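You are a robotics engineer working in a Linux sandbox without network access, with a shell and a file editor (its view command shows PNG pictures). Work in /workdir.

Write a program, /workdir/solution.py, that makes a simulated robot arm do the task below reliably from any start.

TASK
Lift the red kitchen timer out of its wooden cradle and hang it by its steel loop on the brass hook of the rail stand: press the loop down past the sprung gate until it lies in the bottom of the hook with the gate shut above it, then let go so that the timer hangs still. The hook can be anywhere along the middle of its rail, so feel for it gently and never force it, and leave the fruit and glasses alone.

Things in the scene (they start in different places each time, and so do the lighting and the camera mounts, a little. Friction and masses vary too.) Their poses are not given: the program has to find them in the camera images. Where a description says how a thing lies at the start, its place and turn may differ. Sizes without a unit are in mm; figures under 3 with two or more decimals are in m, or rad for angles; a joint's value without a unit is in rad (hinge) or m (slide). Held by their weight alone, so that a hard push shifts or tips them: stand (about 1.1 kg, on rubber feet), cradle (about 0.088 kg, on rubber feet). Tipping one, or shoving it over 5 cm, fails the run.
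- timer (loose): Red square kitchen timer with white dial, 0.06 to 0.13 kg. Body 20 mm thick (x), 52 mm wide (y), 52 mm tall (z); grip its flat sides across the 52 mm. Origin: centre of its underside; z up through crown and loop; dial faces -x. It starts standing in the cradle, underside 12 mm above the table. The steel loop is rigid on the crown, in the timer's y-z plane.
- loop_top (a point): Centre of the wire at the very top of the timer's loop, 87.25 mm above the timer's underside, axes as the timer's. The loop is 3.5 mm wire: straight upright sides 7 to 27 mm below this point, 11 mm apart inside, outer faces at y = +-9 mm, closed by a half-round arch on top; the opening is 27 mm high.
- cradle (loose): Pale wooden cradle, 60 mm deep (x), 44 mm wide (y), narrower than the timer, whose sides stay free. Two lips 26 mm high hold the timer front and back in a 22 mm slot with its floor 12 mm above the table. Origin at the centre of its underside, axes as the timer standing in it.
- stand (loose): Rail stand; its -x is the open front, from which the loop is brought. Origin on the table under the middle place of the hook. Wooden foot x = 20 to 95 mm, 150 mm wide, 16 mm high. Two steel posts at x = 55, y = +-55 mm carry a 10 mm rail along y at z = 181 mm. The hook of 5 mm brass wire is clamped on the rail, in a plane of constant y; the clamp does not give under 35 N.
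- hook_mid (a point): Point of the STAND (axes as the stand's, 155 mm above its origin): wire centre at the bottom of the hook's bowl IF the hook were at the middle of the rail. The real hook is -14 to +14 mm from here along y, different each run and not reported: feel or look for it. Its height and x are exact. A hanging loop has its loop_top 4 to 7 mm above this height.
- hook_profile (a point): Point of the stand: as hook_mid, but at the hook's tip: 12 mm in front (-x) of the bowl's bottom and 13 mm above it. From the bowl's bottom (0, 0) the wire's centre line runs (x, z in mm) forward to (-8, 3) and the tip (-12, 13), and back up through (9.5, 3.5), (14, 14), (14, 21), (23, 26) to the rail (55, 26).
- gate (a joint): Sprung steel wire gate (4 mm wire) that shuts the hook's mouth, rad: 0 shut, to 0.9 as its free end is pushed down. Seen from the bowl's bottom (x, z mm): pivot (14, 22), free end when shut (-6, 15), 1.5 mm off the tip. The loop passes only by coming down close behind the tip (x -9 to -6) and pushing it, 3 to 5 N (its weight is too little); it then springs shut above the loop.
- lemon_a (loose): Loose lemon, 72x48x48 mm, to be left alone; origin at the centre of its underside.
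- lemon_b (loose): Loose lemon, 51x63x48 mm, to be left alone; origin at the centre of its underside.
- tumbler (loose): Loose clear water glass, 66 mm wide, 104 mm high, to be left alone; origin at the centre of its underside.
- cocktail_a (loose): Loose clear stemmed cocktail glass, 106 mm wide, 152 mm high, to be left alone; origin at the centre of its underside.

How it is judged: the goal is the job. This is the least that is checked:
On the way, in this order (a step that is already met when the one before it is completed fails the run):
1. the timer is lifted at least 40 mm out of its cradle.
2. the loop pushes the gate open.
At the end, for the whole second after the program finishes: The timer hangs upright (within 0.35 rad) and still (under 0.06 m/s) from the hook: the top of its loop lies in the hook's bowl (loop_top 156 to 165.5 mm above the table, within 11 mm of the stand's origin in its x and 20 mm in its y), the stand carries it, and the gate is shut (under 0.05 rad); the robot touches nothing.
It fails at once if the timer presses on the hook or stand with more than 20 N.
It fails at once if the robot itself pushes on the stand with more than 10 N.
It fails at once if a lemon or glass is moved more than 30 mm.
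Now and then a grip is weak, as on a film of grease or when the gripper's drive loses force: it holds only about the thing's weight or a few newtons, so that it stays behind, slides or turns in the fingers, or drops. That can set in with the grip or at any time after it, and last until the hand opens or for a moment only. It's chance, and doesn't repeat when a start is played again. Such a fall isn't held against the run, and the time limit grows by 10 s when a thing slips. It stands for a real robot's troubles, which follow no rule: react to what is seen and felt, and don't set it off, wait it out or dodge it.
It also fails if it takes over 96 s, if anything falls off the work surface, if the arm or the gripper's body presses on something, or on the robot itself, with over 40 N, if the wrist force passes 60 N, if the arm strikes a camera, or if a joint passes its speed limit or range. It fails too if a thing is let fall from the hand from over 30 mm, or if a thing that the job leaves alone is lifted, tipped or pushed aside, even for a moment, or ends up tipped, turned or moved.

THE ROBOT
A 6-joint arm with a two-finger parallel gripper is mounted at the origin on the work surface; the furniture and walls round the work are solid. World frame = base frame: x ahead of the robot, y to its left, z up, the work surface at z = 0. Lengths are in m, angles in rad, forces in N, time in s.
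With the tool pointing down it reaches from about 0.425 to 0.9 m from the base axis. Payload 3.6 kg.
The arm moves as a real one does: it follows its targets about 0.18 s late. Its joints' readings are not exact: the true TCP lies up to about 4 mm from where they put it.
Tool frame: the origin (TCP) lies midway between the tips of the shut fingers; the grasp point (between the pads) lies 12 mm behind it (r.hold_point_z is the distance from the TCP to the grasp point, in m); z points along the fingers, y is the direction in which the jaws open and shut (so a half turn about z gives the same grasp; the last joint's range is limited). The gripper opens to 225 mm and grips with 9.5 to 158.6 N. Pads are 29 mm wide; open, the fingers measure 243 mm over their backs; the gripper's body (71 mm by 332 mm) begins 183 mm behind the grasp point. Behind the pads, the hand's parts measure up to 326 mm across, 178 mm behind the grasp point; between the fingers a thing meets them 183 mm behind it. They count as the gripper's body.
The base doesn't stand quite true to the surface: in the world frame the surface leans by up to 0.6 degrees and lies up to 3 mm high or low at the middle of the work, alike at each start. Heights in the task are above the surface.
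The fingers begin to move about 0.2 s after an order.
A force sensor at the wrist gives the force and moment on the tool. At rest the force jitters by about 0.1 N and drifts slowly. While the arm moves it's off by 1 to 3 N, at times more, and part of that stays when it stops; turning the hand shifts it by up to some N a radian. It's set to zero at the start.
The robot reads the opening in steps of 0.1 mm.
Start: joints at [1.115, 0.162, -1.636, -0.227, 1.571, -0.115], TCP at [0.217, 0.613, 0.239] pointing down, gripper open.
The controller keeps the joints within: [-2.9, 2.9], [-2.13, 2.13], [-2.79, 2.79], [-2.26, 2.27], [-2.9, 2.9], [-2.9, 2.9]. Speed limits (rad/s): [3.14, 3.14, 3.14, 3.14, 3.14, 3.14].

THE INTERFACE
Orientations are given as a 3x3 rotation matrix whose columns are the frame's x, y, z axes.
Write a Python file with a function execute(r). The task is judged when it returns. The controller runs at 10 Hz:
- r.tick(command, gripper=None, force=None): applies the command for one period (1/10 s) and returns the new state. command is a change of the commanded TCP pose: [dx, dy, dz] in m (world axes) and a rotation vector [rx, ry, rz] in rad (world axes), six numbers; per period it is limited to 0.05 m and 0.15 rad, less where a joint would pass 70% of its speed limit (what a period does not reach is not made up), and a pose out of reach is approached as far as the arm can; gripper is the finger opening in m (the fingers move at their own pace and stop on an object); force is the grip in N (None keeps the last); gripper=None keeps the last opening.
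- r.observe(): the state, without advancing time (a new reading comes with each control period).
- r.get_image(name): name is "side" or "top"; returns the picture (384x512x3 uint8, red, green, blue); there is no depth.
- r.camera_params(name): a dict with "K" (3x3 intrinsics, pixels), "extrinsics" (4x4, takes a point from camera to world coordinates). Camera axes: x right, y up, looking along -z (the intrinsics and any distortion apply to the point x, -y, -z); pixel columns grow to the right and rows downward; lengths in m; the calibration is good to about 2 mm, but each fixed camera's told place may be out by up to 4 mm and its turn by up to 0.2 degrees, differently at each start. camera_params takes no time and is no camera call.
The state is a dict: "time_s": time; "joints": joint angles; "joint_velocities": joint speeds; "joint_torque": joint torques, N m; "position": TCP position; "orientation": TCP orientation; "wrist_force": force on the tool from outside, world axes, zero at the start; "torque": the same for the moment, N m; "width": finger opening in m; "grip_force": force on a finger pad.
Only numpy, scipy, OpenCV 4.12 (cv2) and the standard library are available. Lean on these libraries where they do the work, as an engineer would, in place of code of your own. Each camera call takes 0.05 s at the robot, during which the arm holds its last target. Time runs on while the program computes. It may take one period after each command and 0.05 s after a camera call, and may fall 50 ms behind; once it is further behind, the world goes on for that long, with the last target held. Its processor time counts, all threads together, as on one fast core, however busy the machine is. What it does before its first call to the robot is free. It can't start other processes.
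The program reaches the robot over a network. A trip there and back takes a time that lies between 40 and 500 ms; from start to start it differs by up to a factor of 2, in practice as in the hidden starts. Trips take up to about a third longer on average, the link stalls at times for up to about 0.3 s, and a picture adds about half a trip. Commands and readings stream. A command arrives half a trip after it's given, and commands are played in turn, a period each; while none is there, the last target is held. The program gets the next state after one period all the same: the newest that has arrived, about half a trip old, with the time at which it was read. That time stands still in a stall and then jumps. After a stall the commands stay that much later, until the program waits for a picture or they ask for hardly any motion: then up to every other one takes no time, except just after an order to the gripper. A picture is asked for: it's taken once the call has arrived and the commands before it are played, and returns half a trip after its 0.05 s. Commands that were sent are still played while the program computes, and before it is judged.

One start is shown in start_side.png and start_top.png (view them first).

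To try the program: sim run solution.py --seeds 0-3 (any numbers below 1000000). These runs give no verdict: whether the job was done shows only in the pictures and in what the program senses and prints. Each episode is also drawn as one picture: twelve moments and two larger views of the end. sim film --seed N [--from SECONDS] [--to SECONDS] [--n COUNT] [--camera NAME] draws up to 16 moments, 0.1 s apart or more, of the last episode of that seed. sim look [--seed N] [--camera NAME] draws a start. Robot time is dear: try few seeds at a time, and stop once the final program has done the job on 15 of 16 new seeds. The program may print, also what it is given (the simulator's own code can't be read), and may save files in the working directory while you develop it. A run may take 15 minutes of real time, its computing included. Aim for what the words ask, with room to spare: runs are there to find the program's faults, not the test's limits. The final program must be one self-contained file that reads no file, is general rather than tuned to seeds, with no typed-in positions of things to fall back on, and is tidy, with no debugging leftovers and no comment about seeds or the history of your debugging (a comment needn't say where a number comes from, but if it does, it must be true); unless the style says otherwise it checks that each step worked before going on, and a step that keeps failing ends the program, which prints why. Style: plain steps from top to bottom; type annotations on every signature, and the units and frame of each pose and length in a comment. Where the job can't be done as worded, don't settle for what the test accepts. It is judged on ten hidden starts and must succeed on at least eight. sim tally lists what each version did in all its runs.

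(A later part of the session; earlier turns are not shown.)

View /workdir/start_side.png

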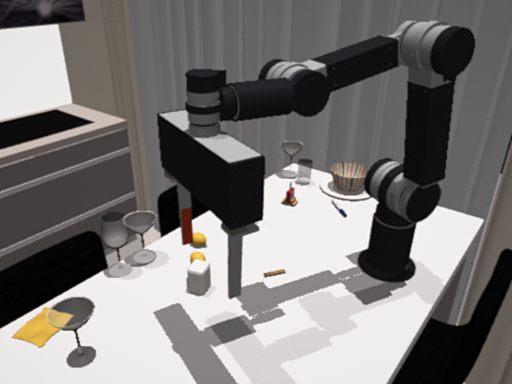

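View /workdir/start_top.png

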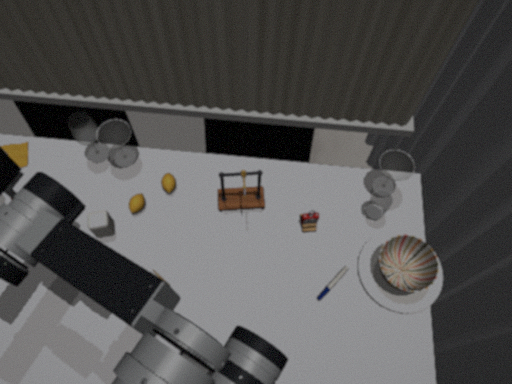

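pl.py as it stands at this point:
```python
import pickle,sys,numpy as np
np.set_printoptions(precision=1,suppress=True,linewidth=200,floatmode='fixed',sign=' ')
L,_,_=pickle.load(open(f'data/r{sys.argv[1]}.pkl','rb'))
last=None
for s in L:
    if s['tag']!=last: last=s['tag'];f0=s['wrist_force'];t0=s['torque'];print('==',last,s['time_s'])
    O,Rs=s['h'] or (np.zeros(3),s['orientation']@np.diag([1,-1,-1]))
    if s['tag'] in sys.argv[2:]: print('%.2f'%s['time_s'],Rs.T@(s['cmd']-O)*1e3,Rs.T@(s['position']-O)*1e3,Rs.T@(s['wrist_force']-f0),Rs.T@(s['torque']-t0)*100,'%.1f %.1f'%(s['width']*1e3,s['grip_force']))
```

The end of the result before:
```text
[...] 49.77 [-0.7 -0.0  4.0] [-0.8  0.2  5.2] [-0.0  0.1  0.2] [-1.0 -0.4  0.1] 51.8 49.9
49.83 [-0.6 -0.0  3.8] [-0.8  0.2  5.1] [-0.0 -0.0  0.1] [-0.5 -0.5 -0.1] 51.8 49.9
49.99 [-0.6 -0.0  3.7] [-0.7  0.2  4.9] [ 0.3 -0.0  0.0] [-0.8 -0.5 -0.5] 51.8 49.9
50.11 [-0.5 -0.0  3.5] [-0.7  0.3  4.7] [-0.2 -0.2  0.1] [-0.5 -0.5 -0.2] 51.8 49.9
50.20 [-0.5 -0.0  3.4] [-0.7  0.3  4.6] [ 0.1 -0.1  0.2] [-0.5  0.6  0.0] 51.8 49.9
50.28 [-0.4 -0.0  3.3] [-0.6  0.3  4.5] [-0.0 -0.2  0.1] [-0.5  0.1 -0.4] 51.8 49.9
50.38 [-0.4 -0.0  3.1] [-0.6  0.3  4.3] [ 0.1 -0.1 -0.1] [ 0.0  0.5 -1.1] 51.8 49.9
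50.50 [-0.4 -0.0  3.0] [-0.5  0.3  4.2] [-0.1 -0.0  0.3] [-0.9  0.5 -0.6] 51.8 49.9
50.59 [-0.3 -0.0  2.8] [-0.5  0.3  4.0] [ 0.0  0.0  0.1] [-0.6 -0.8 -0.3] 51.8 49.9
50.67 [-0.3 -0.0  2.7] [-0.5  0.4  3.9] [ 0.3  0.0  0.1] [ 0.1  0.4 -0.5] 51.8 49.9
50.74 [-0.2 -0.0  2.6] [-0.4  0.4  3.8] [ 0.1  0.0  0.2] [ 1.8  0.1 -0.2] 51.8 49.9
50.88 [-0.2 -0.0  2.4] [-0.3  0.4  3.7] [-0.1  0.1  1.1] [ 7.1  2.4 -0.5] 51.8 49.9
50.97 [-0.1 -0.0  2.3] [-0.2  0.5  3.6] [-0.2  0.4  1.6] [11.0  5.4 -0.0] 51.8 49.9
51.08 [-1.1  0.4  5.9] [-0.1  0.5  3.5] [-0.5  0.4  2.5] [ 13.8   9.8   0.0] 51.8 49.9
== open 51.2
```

```bash
cd /workdir; python3 pl.py 14 open | tail -32 | head -16; python3 pl.py 12 open | tail -32 | head -14;  for k in 12 13 15; do python3 pl.py $k press | grep -v == | awk 'NR>24 && NR%2==0'; echo; done; python3 pl.py 12 lift carry z | awk 'NR<150'|head -60
```

```text
== press 39.4917
== bowl 46.375
== open 51.2
51.20 [-1.1  0.4  5.9] [ 0.0  0.6  3.4] [ 0.0  0.0  0.0] [ 0.0  0.0  0.0] 51.8 49.9
51.30 [-1.1  0.4  5.9] [ 0.1  0.6  3.3] [-0.2  0.4  1.1] [ 4.8  7.8  0.5] 51.8 49.9
51.41 [-1.1  0.4  5.9] [ 0.2  0.6  3.3] [-0.2  0.7  1.5] [ 12.0   6.2   1.0] 51.8 49.9
51.48 [-1.1  0.4  5.9] [ 0.2  0.6  3.3] [ 0.3  0.8  2.1] [16.0 -4.1  1.1] 51.8 49.9
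51.60 [-1.1  0.4  5.9] [-1.1  0.3  2.9] [ 1.0  3.7  7.3] [ 99.1 -37.4   2.7] 51.8 49.8
51.70 [-1.1  0.4  5.9] [-2.7 -0.3  1.9] [ 1.1 -2.2 -3.7] [-47.6 -26.3   0.1] 59.1 0.0
51.81 [-1.1  0.4  5.9] [-3.5 -0.6  2.2] [ 0.9 -1.1 -2.6] [-30.0 -24.3   0.1] 71.8 0.0
51.91 [-1.1  0.4  5.9] [-3.6 -0.6  2.8] [ 0.6 -1.1 -3.2] [-32.2 -21.5  -0.2] 74.6 0.0
51.99 [-1.1  0.4  5.9] [-2.6 -0.3  4.1] [ 0.9 -0.8 -2.4] [-29.4 -24.6   0.2] 74.9 0.0
52.10 [-1.1  0.4  5.9] [-1.7  0.1  5.2] [ 0.6 -0.9 -2.5] [-31.0 -23.1   0.7] 75.0 0.0
52.17 [-1.1  0.4  5.9] [-1.4  0.2  5.6] [ 0.9 -0.9 -2.5] [-30.4 -23.1  -0.3] 75.0 0.0
52.30 [-1.1  0.4  6.9] [-1.1  0.4  6.1] [ 0.9 -0.7 -2.7] [-30.7 -22.1   0.3] 75.0 0.0
52.41 [-1.1  0.4 10.2] [-1.0  0.6  6.2] [ 0.5 -0.9 -2.9] [-30.2 -21.4   0.8] 75.0 0.0
== thread 36.3167
== press 40.2417
== bowl 47.0417
== open 50.2583
50.26 [-1.5  0.4  8.2] [-0.6  0.5  5.8] [ 0.0  0.0  0.0] [ 0.0  0.0  0.0] 51.7 49.9
50.36 [-1.5  0.4  8.2] [-0.5  0.5  5.7] [-0.5 -0.6  1.5] [-15.8   8.3  -1.0] 51.7 49.9
50.39 [-1.5  0.4  8.2] [-0.5  0.5  5.7] [-0.2 -0.6  1.8] [-23.3   7.8  -1.2] 51.7 49.9
50.53 [-1.5  0.4  8.2] [-0.5  0.5  5.7] [-0.3 -0.6  1.6] [-23.2   8.0  -1.4] 51.7 49.9
50.66 [-1.5  0.4  8.2] [-0.8  0.4  5.5] [ 0.8  0.1  3.6] [ -7.3 -30.2   0.1] 51.9 18.9
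50.74 [-1.5  0.4  8.2] [-1.9  0.1  4.7] [ 0.8  0.9 -4.9] [ 49.7 -17.9   2.0] 59.0 0.0
50.85 [-1.5  0.4  8.2] [-3.2 -0.4  4.1] [ 0.7  2.1 -4.8] [ 56.5 -13.2   1.9] 71.8 0.0
50.93 [-1.5  0.4  8.2] [-3.5 -0.4  4.7] [ 0.8  2.5 -4.2] [ 58.6 -16.0   2.6] 74.4 0.0
51.06 [-1.5  0.4  8.2] [-3.6 -0.5  5.6] [ 0.5  2.3 -4.6] [ 59.3 -15.4   2.3] 75.0 0.0
51.16 [-1.5  0.4  8.2] [-2.7 -0.2  6.9] [-0.1  2.5 -4.6] [ 59.7 -16.0   1.8] 75.0 0.0
42.73 [-7.7 -0.0 15.9] [-7.6  0.3 18.0] [-1.0 -0.4  2.2] [-18.0  19.8  -0.4] 51.7 49.9
42.94 [-7.7 -0.0 15.3] [-7.6  0.3 17.3] [-1.2 -0.6  1.9] [-17.6  27.4  -1.0] 51.7 49.9
43.16 [-7.7 -0.0 14.7] [-7.6  0.3 16.7] [-1.5 -0.7  2.1] [-16.4  34.7  -0.6] 51.7 49.9
43.34 [-7.7 -0.0 14.1] [-7.6  0.3 16.1] [-1.8 -0.4  2.0] [-15.4  41.6  -0.9] 51.7 49.9
43.56 [-7.5 -0.0 13.5] [-7.6  0.3 15.4] [-2.1 -0.4  1.9] [-12.8  52.7  -0.5] 51.7 49.9
43.75 [-7.3 -0.0 13.0] [-7.7  0.3 14.8] [-2.3 -0.6  1.6] [-11.5  64.5  -0.9] 51.7 49.9
43.93 [-7.1 -0.0 12.4] [-7.6  0.3 14.3] [-2.5 -0.6  1.6] [-11.9  71.3  -1.3] 51.7 49.9
44.15 [-6.9 -0.0 11.8] [-7.4  0.4 13.7] [-2.7 -0.3  1.5] [-12.3  78.3  -0.7] 51.7 49.9
44.35 [-6.7 -0.0 11.3] [-7.2  0.4 13.1] [-3.2 -0.2  1.2] [-5.7 88.1 -1.3] 51.7 49.9
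44.54 [-6.5 -0.0 10.7] [-7.0  0.5 12.6] [-3.1 -0.5  1.3] [-10.5  88.7  -1.3] 51.7 49.9
44.75 [-6.2 -0.0 10.2] [-6.4  0.4 12.3] [-0.1 -0.1 -0.0] [ 0.3  1.4  0.7] 51.7 49.9
44.91 [-6.0 -0.0  9.6] [-6.1  0.5 12.0] [ 0.1 -0.2  0.2] [ 0.5  1.4  0.4] 51.7 49.9
45.09 [-5.8 -0.0  9.0] [-6.5  0.3 11.0] [-0.6  0.6 -0.1] [ 9.6  5.8  1.1] 51.7 49.9
45.36 [-5.6 -0.0  8.5] [-5.9 -0.0 10.4] [ 0.0  0.0  0.3] [ 0.0  0.3  1.0] 51.7 49.9
45.53 [-5.0 -0.0  8.5] [-5.7  0.0  9.9] [ 0.1 -0.3  0.1] [ 0.8  1.1  0.2] 51.7 49.9
45.75 [-4.4 -0.0  8.5] [-5.5  0.0  9.3] [-0.1 -0.3  0.1] [ 0.9  1.2  0.9] 51.7 49.9
45.93 [-3.8 -0.0  8.5] [-5.4 -0.0  8.8] [-0.1 -0.0  0.1] [ 0.3  0.7  0.9] 51.7 49.9
46.09 [-3.2 -0.0  8.5] [-5.5 -0.2  8.3] [-0.3  0.1  0.2] [ 1.1  0.3  0.5] 51.7 49.9
46.36 [-2.6 -0.0  8.5] [-5.6 -0.5  7.5] [ 0.7 -0.1  1.4] [ -3.4 -25.2   1.2] 51.7 49.9
46.56 [-2.3 -0.0  8.5] [-5.2 -0.6  7.3] [-0.1 -0.4  0.9] [-5.3 -9.5  0.3] 51.7 49.9
46.74 [-2.3 -0.0  8.5] [-3.5 -0.2  8.2] [-0.0 -0.5  0.2] [ 1.4 -0.1  0.6] 51.7 49.9
46.93 [-2.3 -0.0  8.5] [-2.2  0.1  8.9] [-0.1  0.1  0.4] [ 0.3 -0.0  1.1] 51.7 49.9

43.23 [-7.7 -0.0 15.9] [-7.6  0.3 17.8] [-0.5 -0.8  2.0] [-24.0  16.1  -0.2] 51.8 50.0
43.38 [-7.7 -0.0 15.3] [-7.6  0.3 17.3] [-0.6 -1.0  1.8] [-24.4  17.3  -0.3] 51.8 50.0
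43.57 [-7.7 -0.0 14.7] [-7.6  0.3 16.7] [-0.8 -0.8  2.3] [-21.6  21.2   0.1] 51.8 50.0
43.80 [-7.7 -0.0 14.1] [-7.7  0.3 16.0] [-0.9 -0.5  2.1] [-21.0  30.0  -0.0] 51.8 50.0
43.98 [-7.5 -0.0 13.5] [-7.7  0.3 15.5] [-1.1 -0.8  2.0] [-19.0  36.4  -0.0] 51.8 50.0
44.22 [-7.3 -0.0 13.0] [-7.7  0.3 14.9] [-1.6 -0.7  2.0] [-17.2  44.1  -0.9] 51.8 50.0
44.42 [-7.1 -0.0 12.4] [-7.6  0.3 14.4] [-1.7 -0.5  2.0] [-17.1  48.3  -1.0] 51.8 50.0
44.62 [-6.9 -0.0 11.8] [-7.4  0.3 13.8] [-2.2 -0.6  2.0] [-15.8  54.6  -1.0] 51.8 50.0
44.83 [-6.7 -0.0 11.3] [-7.2  0.3 13.3] [-2.3 -0.4  2.0] [-15.8  60.8  -1.1] 51.8 50.0
44.98 [-6.5 -0.0 10.7] [-7.1  0.3 12.9] [-2.4 -0.7  1.9] [-15.3  64.7  -1.3] 51.8 50.0
45.23 [-6.2 -0.0 10.2] [-6.8  0.3 12.1] [-2.9 -0.7  2.2] [-13.9  75.2  -1.2] 51.8 50.0
45.40 [-6.0 -0.0  9.6] [-6.6  0.3 11.6] [-3.0 -0.4  1.9] [-12.2  80.9  -1.1] 51.8 50.0
45.62 [-5.8 -0.0  9.0] [-6.4  0.3 11.0] [-3.2 -0.6  1.9] [-14.3  92.6  -1.4] 51.8 50.0
45.83 [-5.6 -0.0  8.5] [-5.9  0.6 10.6] [-0.1 -0.2  0.2] [-1.7 -0.7  0.4] 51.8 50.0
45.98 [-5.0 -0.0  8.5] [-5.6  0.6 10.3] [-0.2 -0.1  0.1] [-1.2  0.3 -0.0] 51.8 50.0
46.23 [-4.4 -0.0  8.5] [-5.8  0.6  9.3] [-0.0  0.2 -0.2] [-1.0  1.6  0.2] 51.8 50.0
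46.42 [-3.8 -0.0  8.5] [-5.7  0.6  8.8] [-0.1 -0.2  0.1] [-1.4 -0.9 -0.2] 51.8 50.0
46.61 [-3.2 -0.0  8.5] [-5.9  0.6  8.1] [-0.0 -0.2 -0.0] [-0.7 -1.1 -0.5] 51.8 50.0
46.82 [-2.6 -0.0  8.5] [-6.2  0.6  7.3] [ 0.2 -0.2  0.3] [ -4.6 -12.2   0.3] 51.8 50.0
47.02 [-2.3 -0.0  8.5] [-5.7  0.6  7.2] [ 0.2  0.2 -0.1] [-1.0 -0.4 -0.4] 51.8 50.0
47.23 [-2.3 -0.0  8.5] [-3.6  0.5  8.4] [-0.2 -0.1 -0.3] [-1.3 -1.3 -0.2] 51.8 50.0
47.42 [-2.3 -0.0  8.5] [-2.4  0.5  8.9] [ 0.2 -0.2  0.0] [-0.6 -1.4 -0.2] 51.8 50.0

42.42 [-7.7 -0.0 15.9] [-7.4  0.2 18.1] [-0.4 -0.3  1.9] [-4.9 11.1 -0.2] 51.8 49.9
42.68 [-7.7 -0.0 15.3] [-7.5 -0.1 17.3] [-0.1 -0.3  2.1] [-3.8 12.5 -0.5] 51.8 49.9
42.88 [-7.7 -0.0 14.7] [-7.5 -0.1 16.6] [-0.3 -0.2  2.3] [-3.2 17.9 -0.2] 51.8 49.9
43.10 [-7.7 -0.0 14.1] [-7.6 -0.1 15.9] [-0.6 -0.4  2.2] [-4.0 25.5 -0.4] 51.8 49.9
43.29 [-7.5 -0.0 13.5] [-7.6 -0.1 15.3] [-1.0 -0.4  2.3] [-2.5 33.0 -0.1] 51.8 49.9
43.47 [-7.3 -0.0 13.0] [-7.6 -0.1 14.8] [-1.2 -0.0  1.9] [-2.4 40.4 -0.9] 51.8 49.9
43.68 [-7.1 -0.0 12.4] [-7.5 -0.1 14.2] [-1.8 -0.1  2.1] [-2.3 47.4 -1.0] 51.8 49.9
43.88 [-6.9 -0.0 11.9] [-7.3 -0.1 13.7] [-1.6 -0.4  2.1] [-2.8 53.0 -1.3] 51.8 49.9
44.09 [-6.7 -0.0 11.3] [-7.0 -0.1 13.0] [-1.9 -0.1  1.9] [-2.6 60.2 -1.2] 51.8 49.9
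44.30 [-6.5 -0.0 10.7] [-6.9  0.1 12.5] [-2.4 -0.5  1.8] [-9.5 70.7 -0.9] 51.8 49.9
44.49 [-6.2 -0.0 10.2] [-6.8  0.3 12.0] [-2.5 -0.3  1.9] [-3.7 75.2 -1.6] 51.8 49.9
44.69 [-6.0 -0.0  9.6] [-6.5  0.3 11.4] [-2.9 -0.2  1.7] [-2.0 85.2 -0.8] 51.8 49.9
44.88 [-5.8 -0.0  9.0] [-6.4  0.3 10.9] [-3.2 -0.2  1.6] [ 0.0 93.8 -2.0] 51.8 49.9
45.08 [-5.6 -0.0  8.5] [-5.8  0.3 10.6] [-0.0 -0.2  0.2] [-0.4  1.2 -0.5] 51.8 49.9
45.23 [-5.0 -0.0  8.5] [-5.4  0.3 10.4] [ 0.2 -0.5  0.2] [-0.9  0.0 -0.6] 51.8 49.9
45.48 [-4.4 -0.0  8.5] [-5.7  0.3  9.2] [-0.3 -0.3 -0.1] [-0.5  1.1  0.5] 51.8 49.9
45.66 [-3.8 -0.0  8.5] [-5.6  0.3  8.8] [ 0.0 -0.1  0.1] [-1.5 -0.4 -0.4] 51.8 49.9
45.88 [-3.2 -0.0  8.5] [-5.8  0.3  8.0] [-0.1 -0.3  0.1] [-0.5 -0.6  0.8] 51.8 49.9
46.10 [-2.6 -0.0  8.5] [-6.0  0.3  7.3] [ 0.1 -0.3  0.6] [ -1.7 -12.7   0.2] 51.8 49.9
46.27 [-2.3 -0.0  8.5] [-5.9  0.3  7.0] [ 0.3 -0.6  0.2] [-5.0 -9.3  0.3] 51.8 49.9
46.47 [-2.3 -0.0  8.5] [-3.8  0.4  8.2] [ 0.6  0.2 -0.3] [-0.5 -0.9  0.4] 51.8 49.9
46.70 [-2.3 -0.0  8.5] [-2.5  0.5  8.8] [ 0.0  0.0  0.1] [-0.0 -1.3  0.0] 51.8 49.9

==  1.3583
== grip 7.6167
== lift 9.8583
9.86 [ 647.2 -196.2   30.4] [ 647.2 -196.4   29.9] [ 0.0  0.0  0.0] [ 0.0  0.0  0.0] 51.7 49.9
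9.96 [ 647.2 -196.2   33.7] [ 647.2 -196.4   29.9] [ 0.0 -0.1  0.2] [ 1.3  0.1 -0.5] 51.7 49.9
10.06 [ 647.2 -196.2   38.6] [ 647.2 -196.4   29.9] [ 0.0 -0.1 -0.1] [ 1.9  0.1 -0.4] 51.7 49.9
10.16 [ 647.2 -196.2   44.3] [ 647.2 -196.4   29.9] [ 0.1 -0.2 -0.0] [ 1.6  0.1 -0.3] 51.7 49.9
10.26 [ 647.2 -196.2   50.0] [ 647.2 -196.4   29.9] [ 0.1  0.1 -0.1] [ 1.4 -0.2  0.2] 51.7 49.9
10.35 [ 647.2 -196.2   55.4] [ 646.9 -196.2   30.3] [ 3.5 -1.8  6.5] [-39.7 -99.5   0.2] 51.7 49.9
10.44 [ 646.8 -196.0   63.2] [ 643.7 -194.6   35.2] [-0.7  0.6 -3.3] [ 17.0   1.5   0.1] 51.7 49.9
10.55 [ 646.7 -195.9   65.3] [ 643.1 -194.3   41.4] [ 0.1 -0.3 -3.3] [12.6 -0.7 -0.2] 51.7 49.9
10.66 [ 647.0 -196.1   65.3] [ 645.2 -195.2   46.9] [-0.3 -0.1 -1.7] [ 10.3   6.8   0.1] 51.7 49.9
10.75 [ 647.1 -196.1   72.5] [ 646.3 -195.6   51.5] [ 0.4  0.4 -2.0] [10.6 -3.8 -0.1] 51.7 49.9
10.83 [ 647.2 -196.1   85.6] [ 646.8 -195.8   54.9] [-0.3  0.8 -1.4] [11.5 -2.9  0.1] 51.7 49.9
10.89 [ 647.2 -196.1  103.4] [ 647.0 -195.9   56.7] [ 0.2  0.4 -1.8] [11.2 -2.8  0.0] 51.7 49.9
11.05 [ 647.2 -196.1  124.7] [ 646.9 -195.9   61.5] [-0.3  0.3 -2.8] [12.1 -0.9  0.5] 51.7 49.9
11.16 [ 647.2 -196.1  147.6] [ 646.8 -195.8   68.4] [ 0.2  0.0 -4.3] [12.0 -1.5 -0.5] 51.7 49.9
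11.26 [ 647.2 -196.1  170.1] [ 647.1 -195.9   79.2] [ 0.6  0.6 -3.0] [11.3 -1.3 -0.3] 51.7 49.9
11.35 [ 647.3 -196.1  191.0] [ 647.3 -196.0   92.8] [ 0.5  1.4 -3.3] [11.8 -0.8 -0.1] 51.7 49.9
11.46 [ 647.3 -196.1  208.9] [ 647.6 -196.1  112.6] [ 0.6 -0.1 -3.3] [11.9 -1.9 -0.2] 51.7 49.9
11.55 [ 647.4 -196.1  222.6] [ 647.9 -196.3  131.6] [-0.1 -0.6 -1.5] [11.8 -1.9 -0.2] 51.7 49.9
11.63 [ 647.5 -196.1  231.1] [ 648.1 -196.3  149.7] [-0.8 -0.3 -2.0] [11.7 -1.3 -0.6] 51.7 49.9
11.71 [ 647.5 -196.2  233.9] [ 648.3 -196.4  165.9] [ 0.2 -0.9 -2.1] [11.5 -1.3 -1.1] 51.7 49.9
== carry 11.825
11.82 [ 121.3 -456.6  149.2] [ 122.7 -458.3  105.1] [ 0.0  0.0  0.0] [ 0.0  0.0  0.0] 51.7 49.9
11.94 [ 119.8 -452.3  149.2] [ 122.6 -458.2  125.1] [ 0.1 -1.0  0.5] [-0.5  0.6 -0.9] 51.7 49.9
12.01 [ 117.3 -445.2  149.2] [ 122.5 -458.2  134.0] [ 0.8 -1.6  0.1] [ 0.0  0.4 -0.3] 51.7 49.9
12.11 [ 113.9 -435.3  149.2] [ 122.4 -458.1  143.2] [-0.1 -0.5 -0.4] [-0.7 -0.7 -0.2] 51.7 49.9
12.26 [ 109.6 -422.9  149.2] [ 121.2 -457.6  148.2] [-0.1 -0.2 -0.7] [-2.4 -3.6 -0.8] 51.7 49.9
12.36 [ 104.4 -408.1  149.2] [ 121.2 -455.6  150.7] [-0.4 -1.4 -2.5] [-10.4   4.5  -0.4] 51.7 49.9
12.46 [  98.4 -391.0  149.2] [ 120.9 -450.5  153.7] [ 0.2 -1.5  0.9] [-13.5  -9.4  -1.3] 51.7 49.9
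12.53 [  91.7 -371.8  149.2] [ 117.8 -443.7  152.6] [-0.3 -1.8 -0.4] [-11.7  -5.0  -0.4] 51.7 49.9
12.64 [  84.4 -350.9  149.2] [ 112.0 -431.1  150.3] [-0.4 -1.3 -1.7] [-7.7  4.0 -1.0] 51.7 49.9
12.75 [  76.6 -328.4  149.2] [ 107.4 -416.7  150.0] [-0.7 -2.4 -0.3] [-10.2  -5.8  -0.4] 51.7 49.9
12.84 [  68.3 -304.7  149.2] [ 102.8 -402.5  150.0] [ 0.3 -0.9 -0.7] [-9.6 -3.9 -1.1] 51.7 49.9
12.94 [  59.7 -280.0  149.2] [  96.9 -385.0  150.0] [ 0.9 -0.6 -0.5] [-8.1 -3.3 -0.3] 51.7 49.9
13.05 [  50.9 -254.7  149.2] [  89.7 -363.8  150.0] [-0.8 -0.8 -0.7] [-7.2 -3.0 -0.2] 51.7 49.9
13.13 [  41.9 -229.0  149.2] [  83.7 -346.2  150.0] [ 0.3  0.2 -0.0] [-6.6 -3.0 -0.6] 51.7 49.9
13.24 [  33.0 -203.4  149.2] [  75.2 -321.7  150.0] [ 1.0 -0.5 -1.1] [-4.3 -1.9 -0.3] 51.7 49.9
13.33 [  24.1 -178.1  149.2] [  67.7 -299.9  150.0] [ 0.6 -0.6 -1.4] [-3.9 -1.7 -0.2] 51.7 49.9
13.47 [  15.5 -153.4  149.2] [  56.2 -267.0  150.0] [-0.8 -2.1 -0.9] [-1.5 -1.0 -0.0] 51.7 49.9
13.55 [   7.2 -129.7  149.2] [  49.0 -245.9  150.1] [-0.7 -0.4 -0.3] [-0.7  0.9 -0.4] 51.7 49.9
13.66 [  -0.6 -107.2  149.2] [  39.7 -218.4  150.3] [ 0.8 -0.9 -1.1] [ 0.4  0.5 -0.2] 51.7 49.9
13.75 [ -7.9 -86.2 149.2] [  32.0 -195.2  150.5] [ 0.9 -1.2 -0.7] [ 2.3  2.1 -0.8] 51.7 49.9
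13.86 [-14.6 -67.1 149.2] [  23.0 -168.1  150.8] [ 0.2 -0.5 -2.6] [ 3.4  3.8 -0.6] 51.7 49.9
13.97 [-20.6 -50.0 149.2] [  14.2 -142.0  151.1] [-0.7  0.2 -1.2] [ 3.7  4.0  0.2] 51.7 49.9
14.06 [-25.8 -35.1 149.2] [   7.0 -120.8  151.2] [-0.3 -1.0 -1.2] [ 5.8  4.6  0.0] 51.7 49.9
14.12 [-30.1 -22.7 149.2] [   2.0 -106.0  151.3] [-0.1 -0.1 -1.3] [ 6.8  6.2 -0.6] 51.7 49.9
14.19 [-33.5 -12.9 149.2] [ -2.9 -92.0 151.4] [ 1.0 -1.0  0.8] [ 7.5  6.1 -0.4] 51.7 49.9
14.32 [-36.0  -5.7 149.2] [-11.4 -67.8 151.4] [-0.7  0.3 -0.9] [ 8.8  6.8 -0.2] 51.7 49.9
14.39 [-37.5  -1.4 149.2] [-16.1 -54.7 151.4] [-0.4 -0.0 -0.4] [ 9.0  4.1 -1.0] 51.7 49.9
14.55 [-38.0  -0.0 149.2] [-25.4 -31.6 151.4] [-0.9  0.6 -1.4] [ 10.9   7.5   0.2] 51.7 49.9
14.65 [-38.0  -0.0 146.9] [-30.9 -20.4 151.1] [-0.8 -0.4 -0.8] [ 9.8 10.1 -1.0] 51.7 49.9
14.75 [-38.0  -0.0 139.9] [-35.5 -12.0 149.4] [-0.5  0.1 -2.8] [12.7  9.3 -0.3] 51.7 49.9
14.86 [-38.0  -0.0 128.7] [-37.5  -5.3 149.2] [-0.4  0.1 -0.6] [11.3  5.1 -0.8] 51.7 49.9
14.96 [-38.0  -0.0 114.0] [-38.2  -1.8 149.2] [-0.4 -0.3 -0.7] [ 9.1 -0.2  0.2] 51.7 49.9
15.07 [-38.0  -0.0  96.6] [-38.8  -0.8 147.8] [-2.3 -1.2 -3.1] [-7.7 30.4 -0.2] 51.7 49.9
15.13 [-38.0  -0.0  77.5] [-36.8   0.2 147.2] [ 0.3 -0.6  2.0] [ 5.7 -9.1 -0.1] 51.7 49.9
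15.22 [-38.0  -0.0  57.8] [-35.8   0.7 141.6] [-0.7 -0.5  0.1] [ 1.8 -1.4 -0.5] 51.7 49.9
15.34 [-38.0  -0.0  38.7] [-36.4   0.7 126.4] [-0.4 -1.2 -1.1] [ 0.5  4.0 -0.8] 51.7 49.9
```

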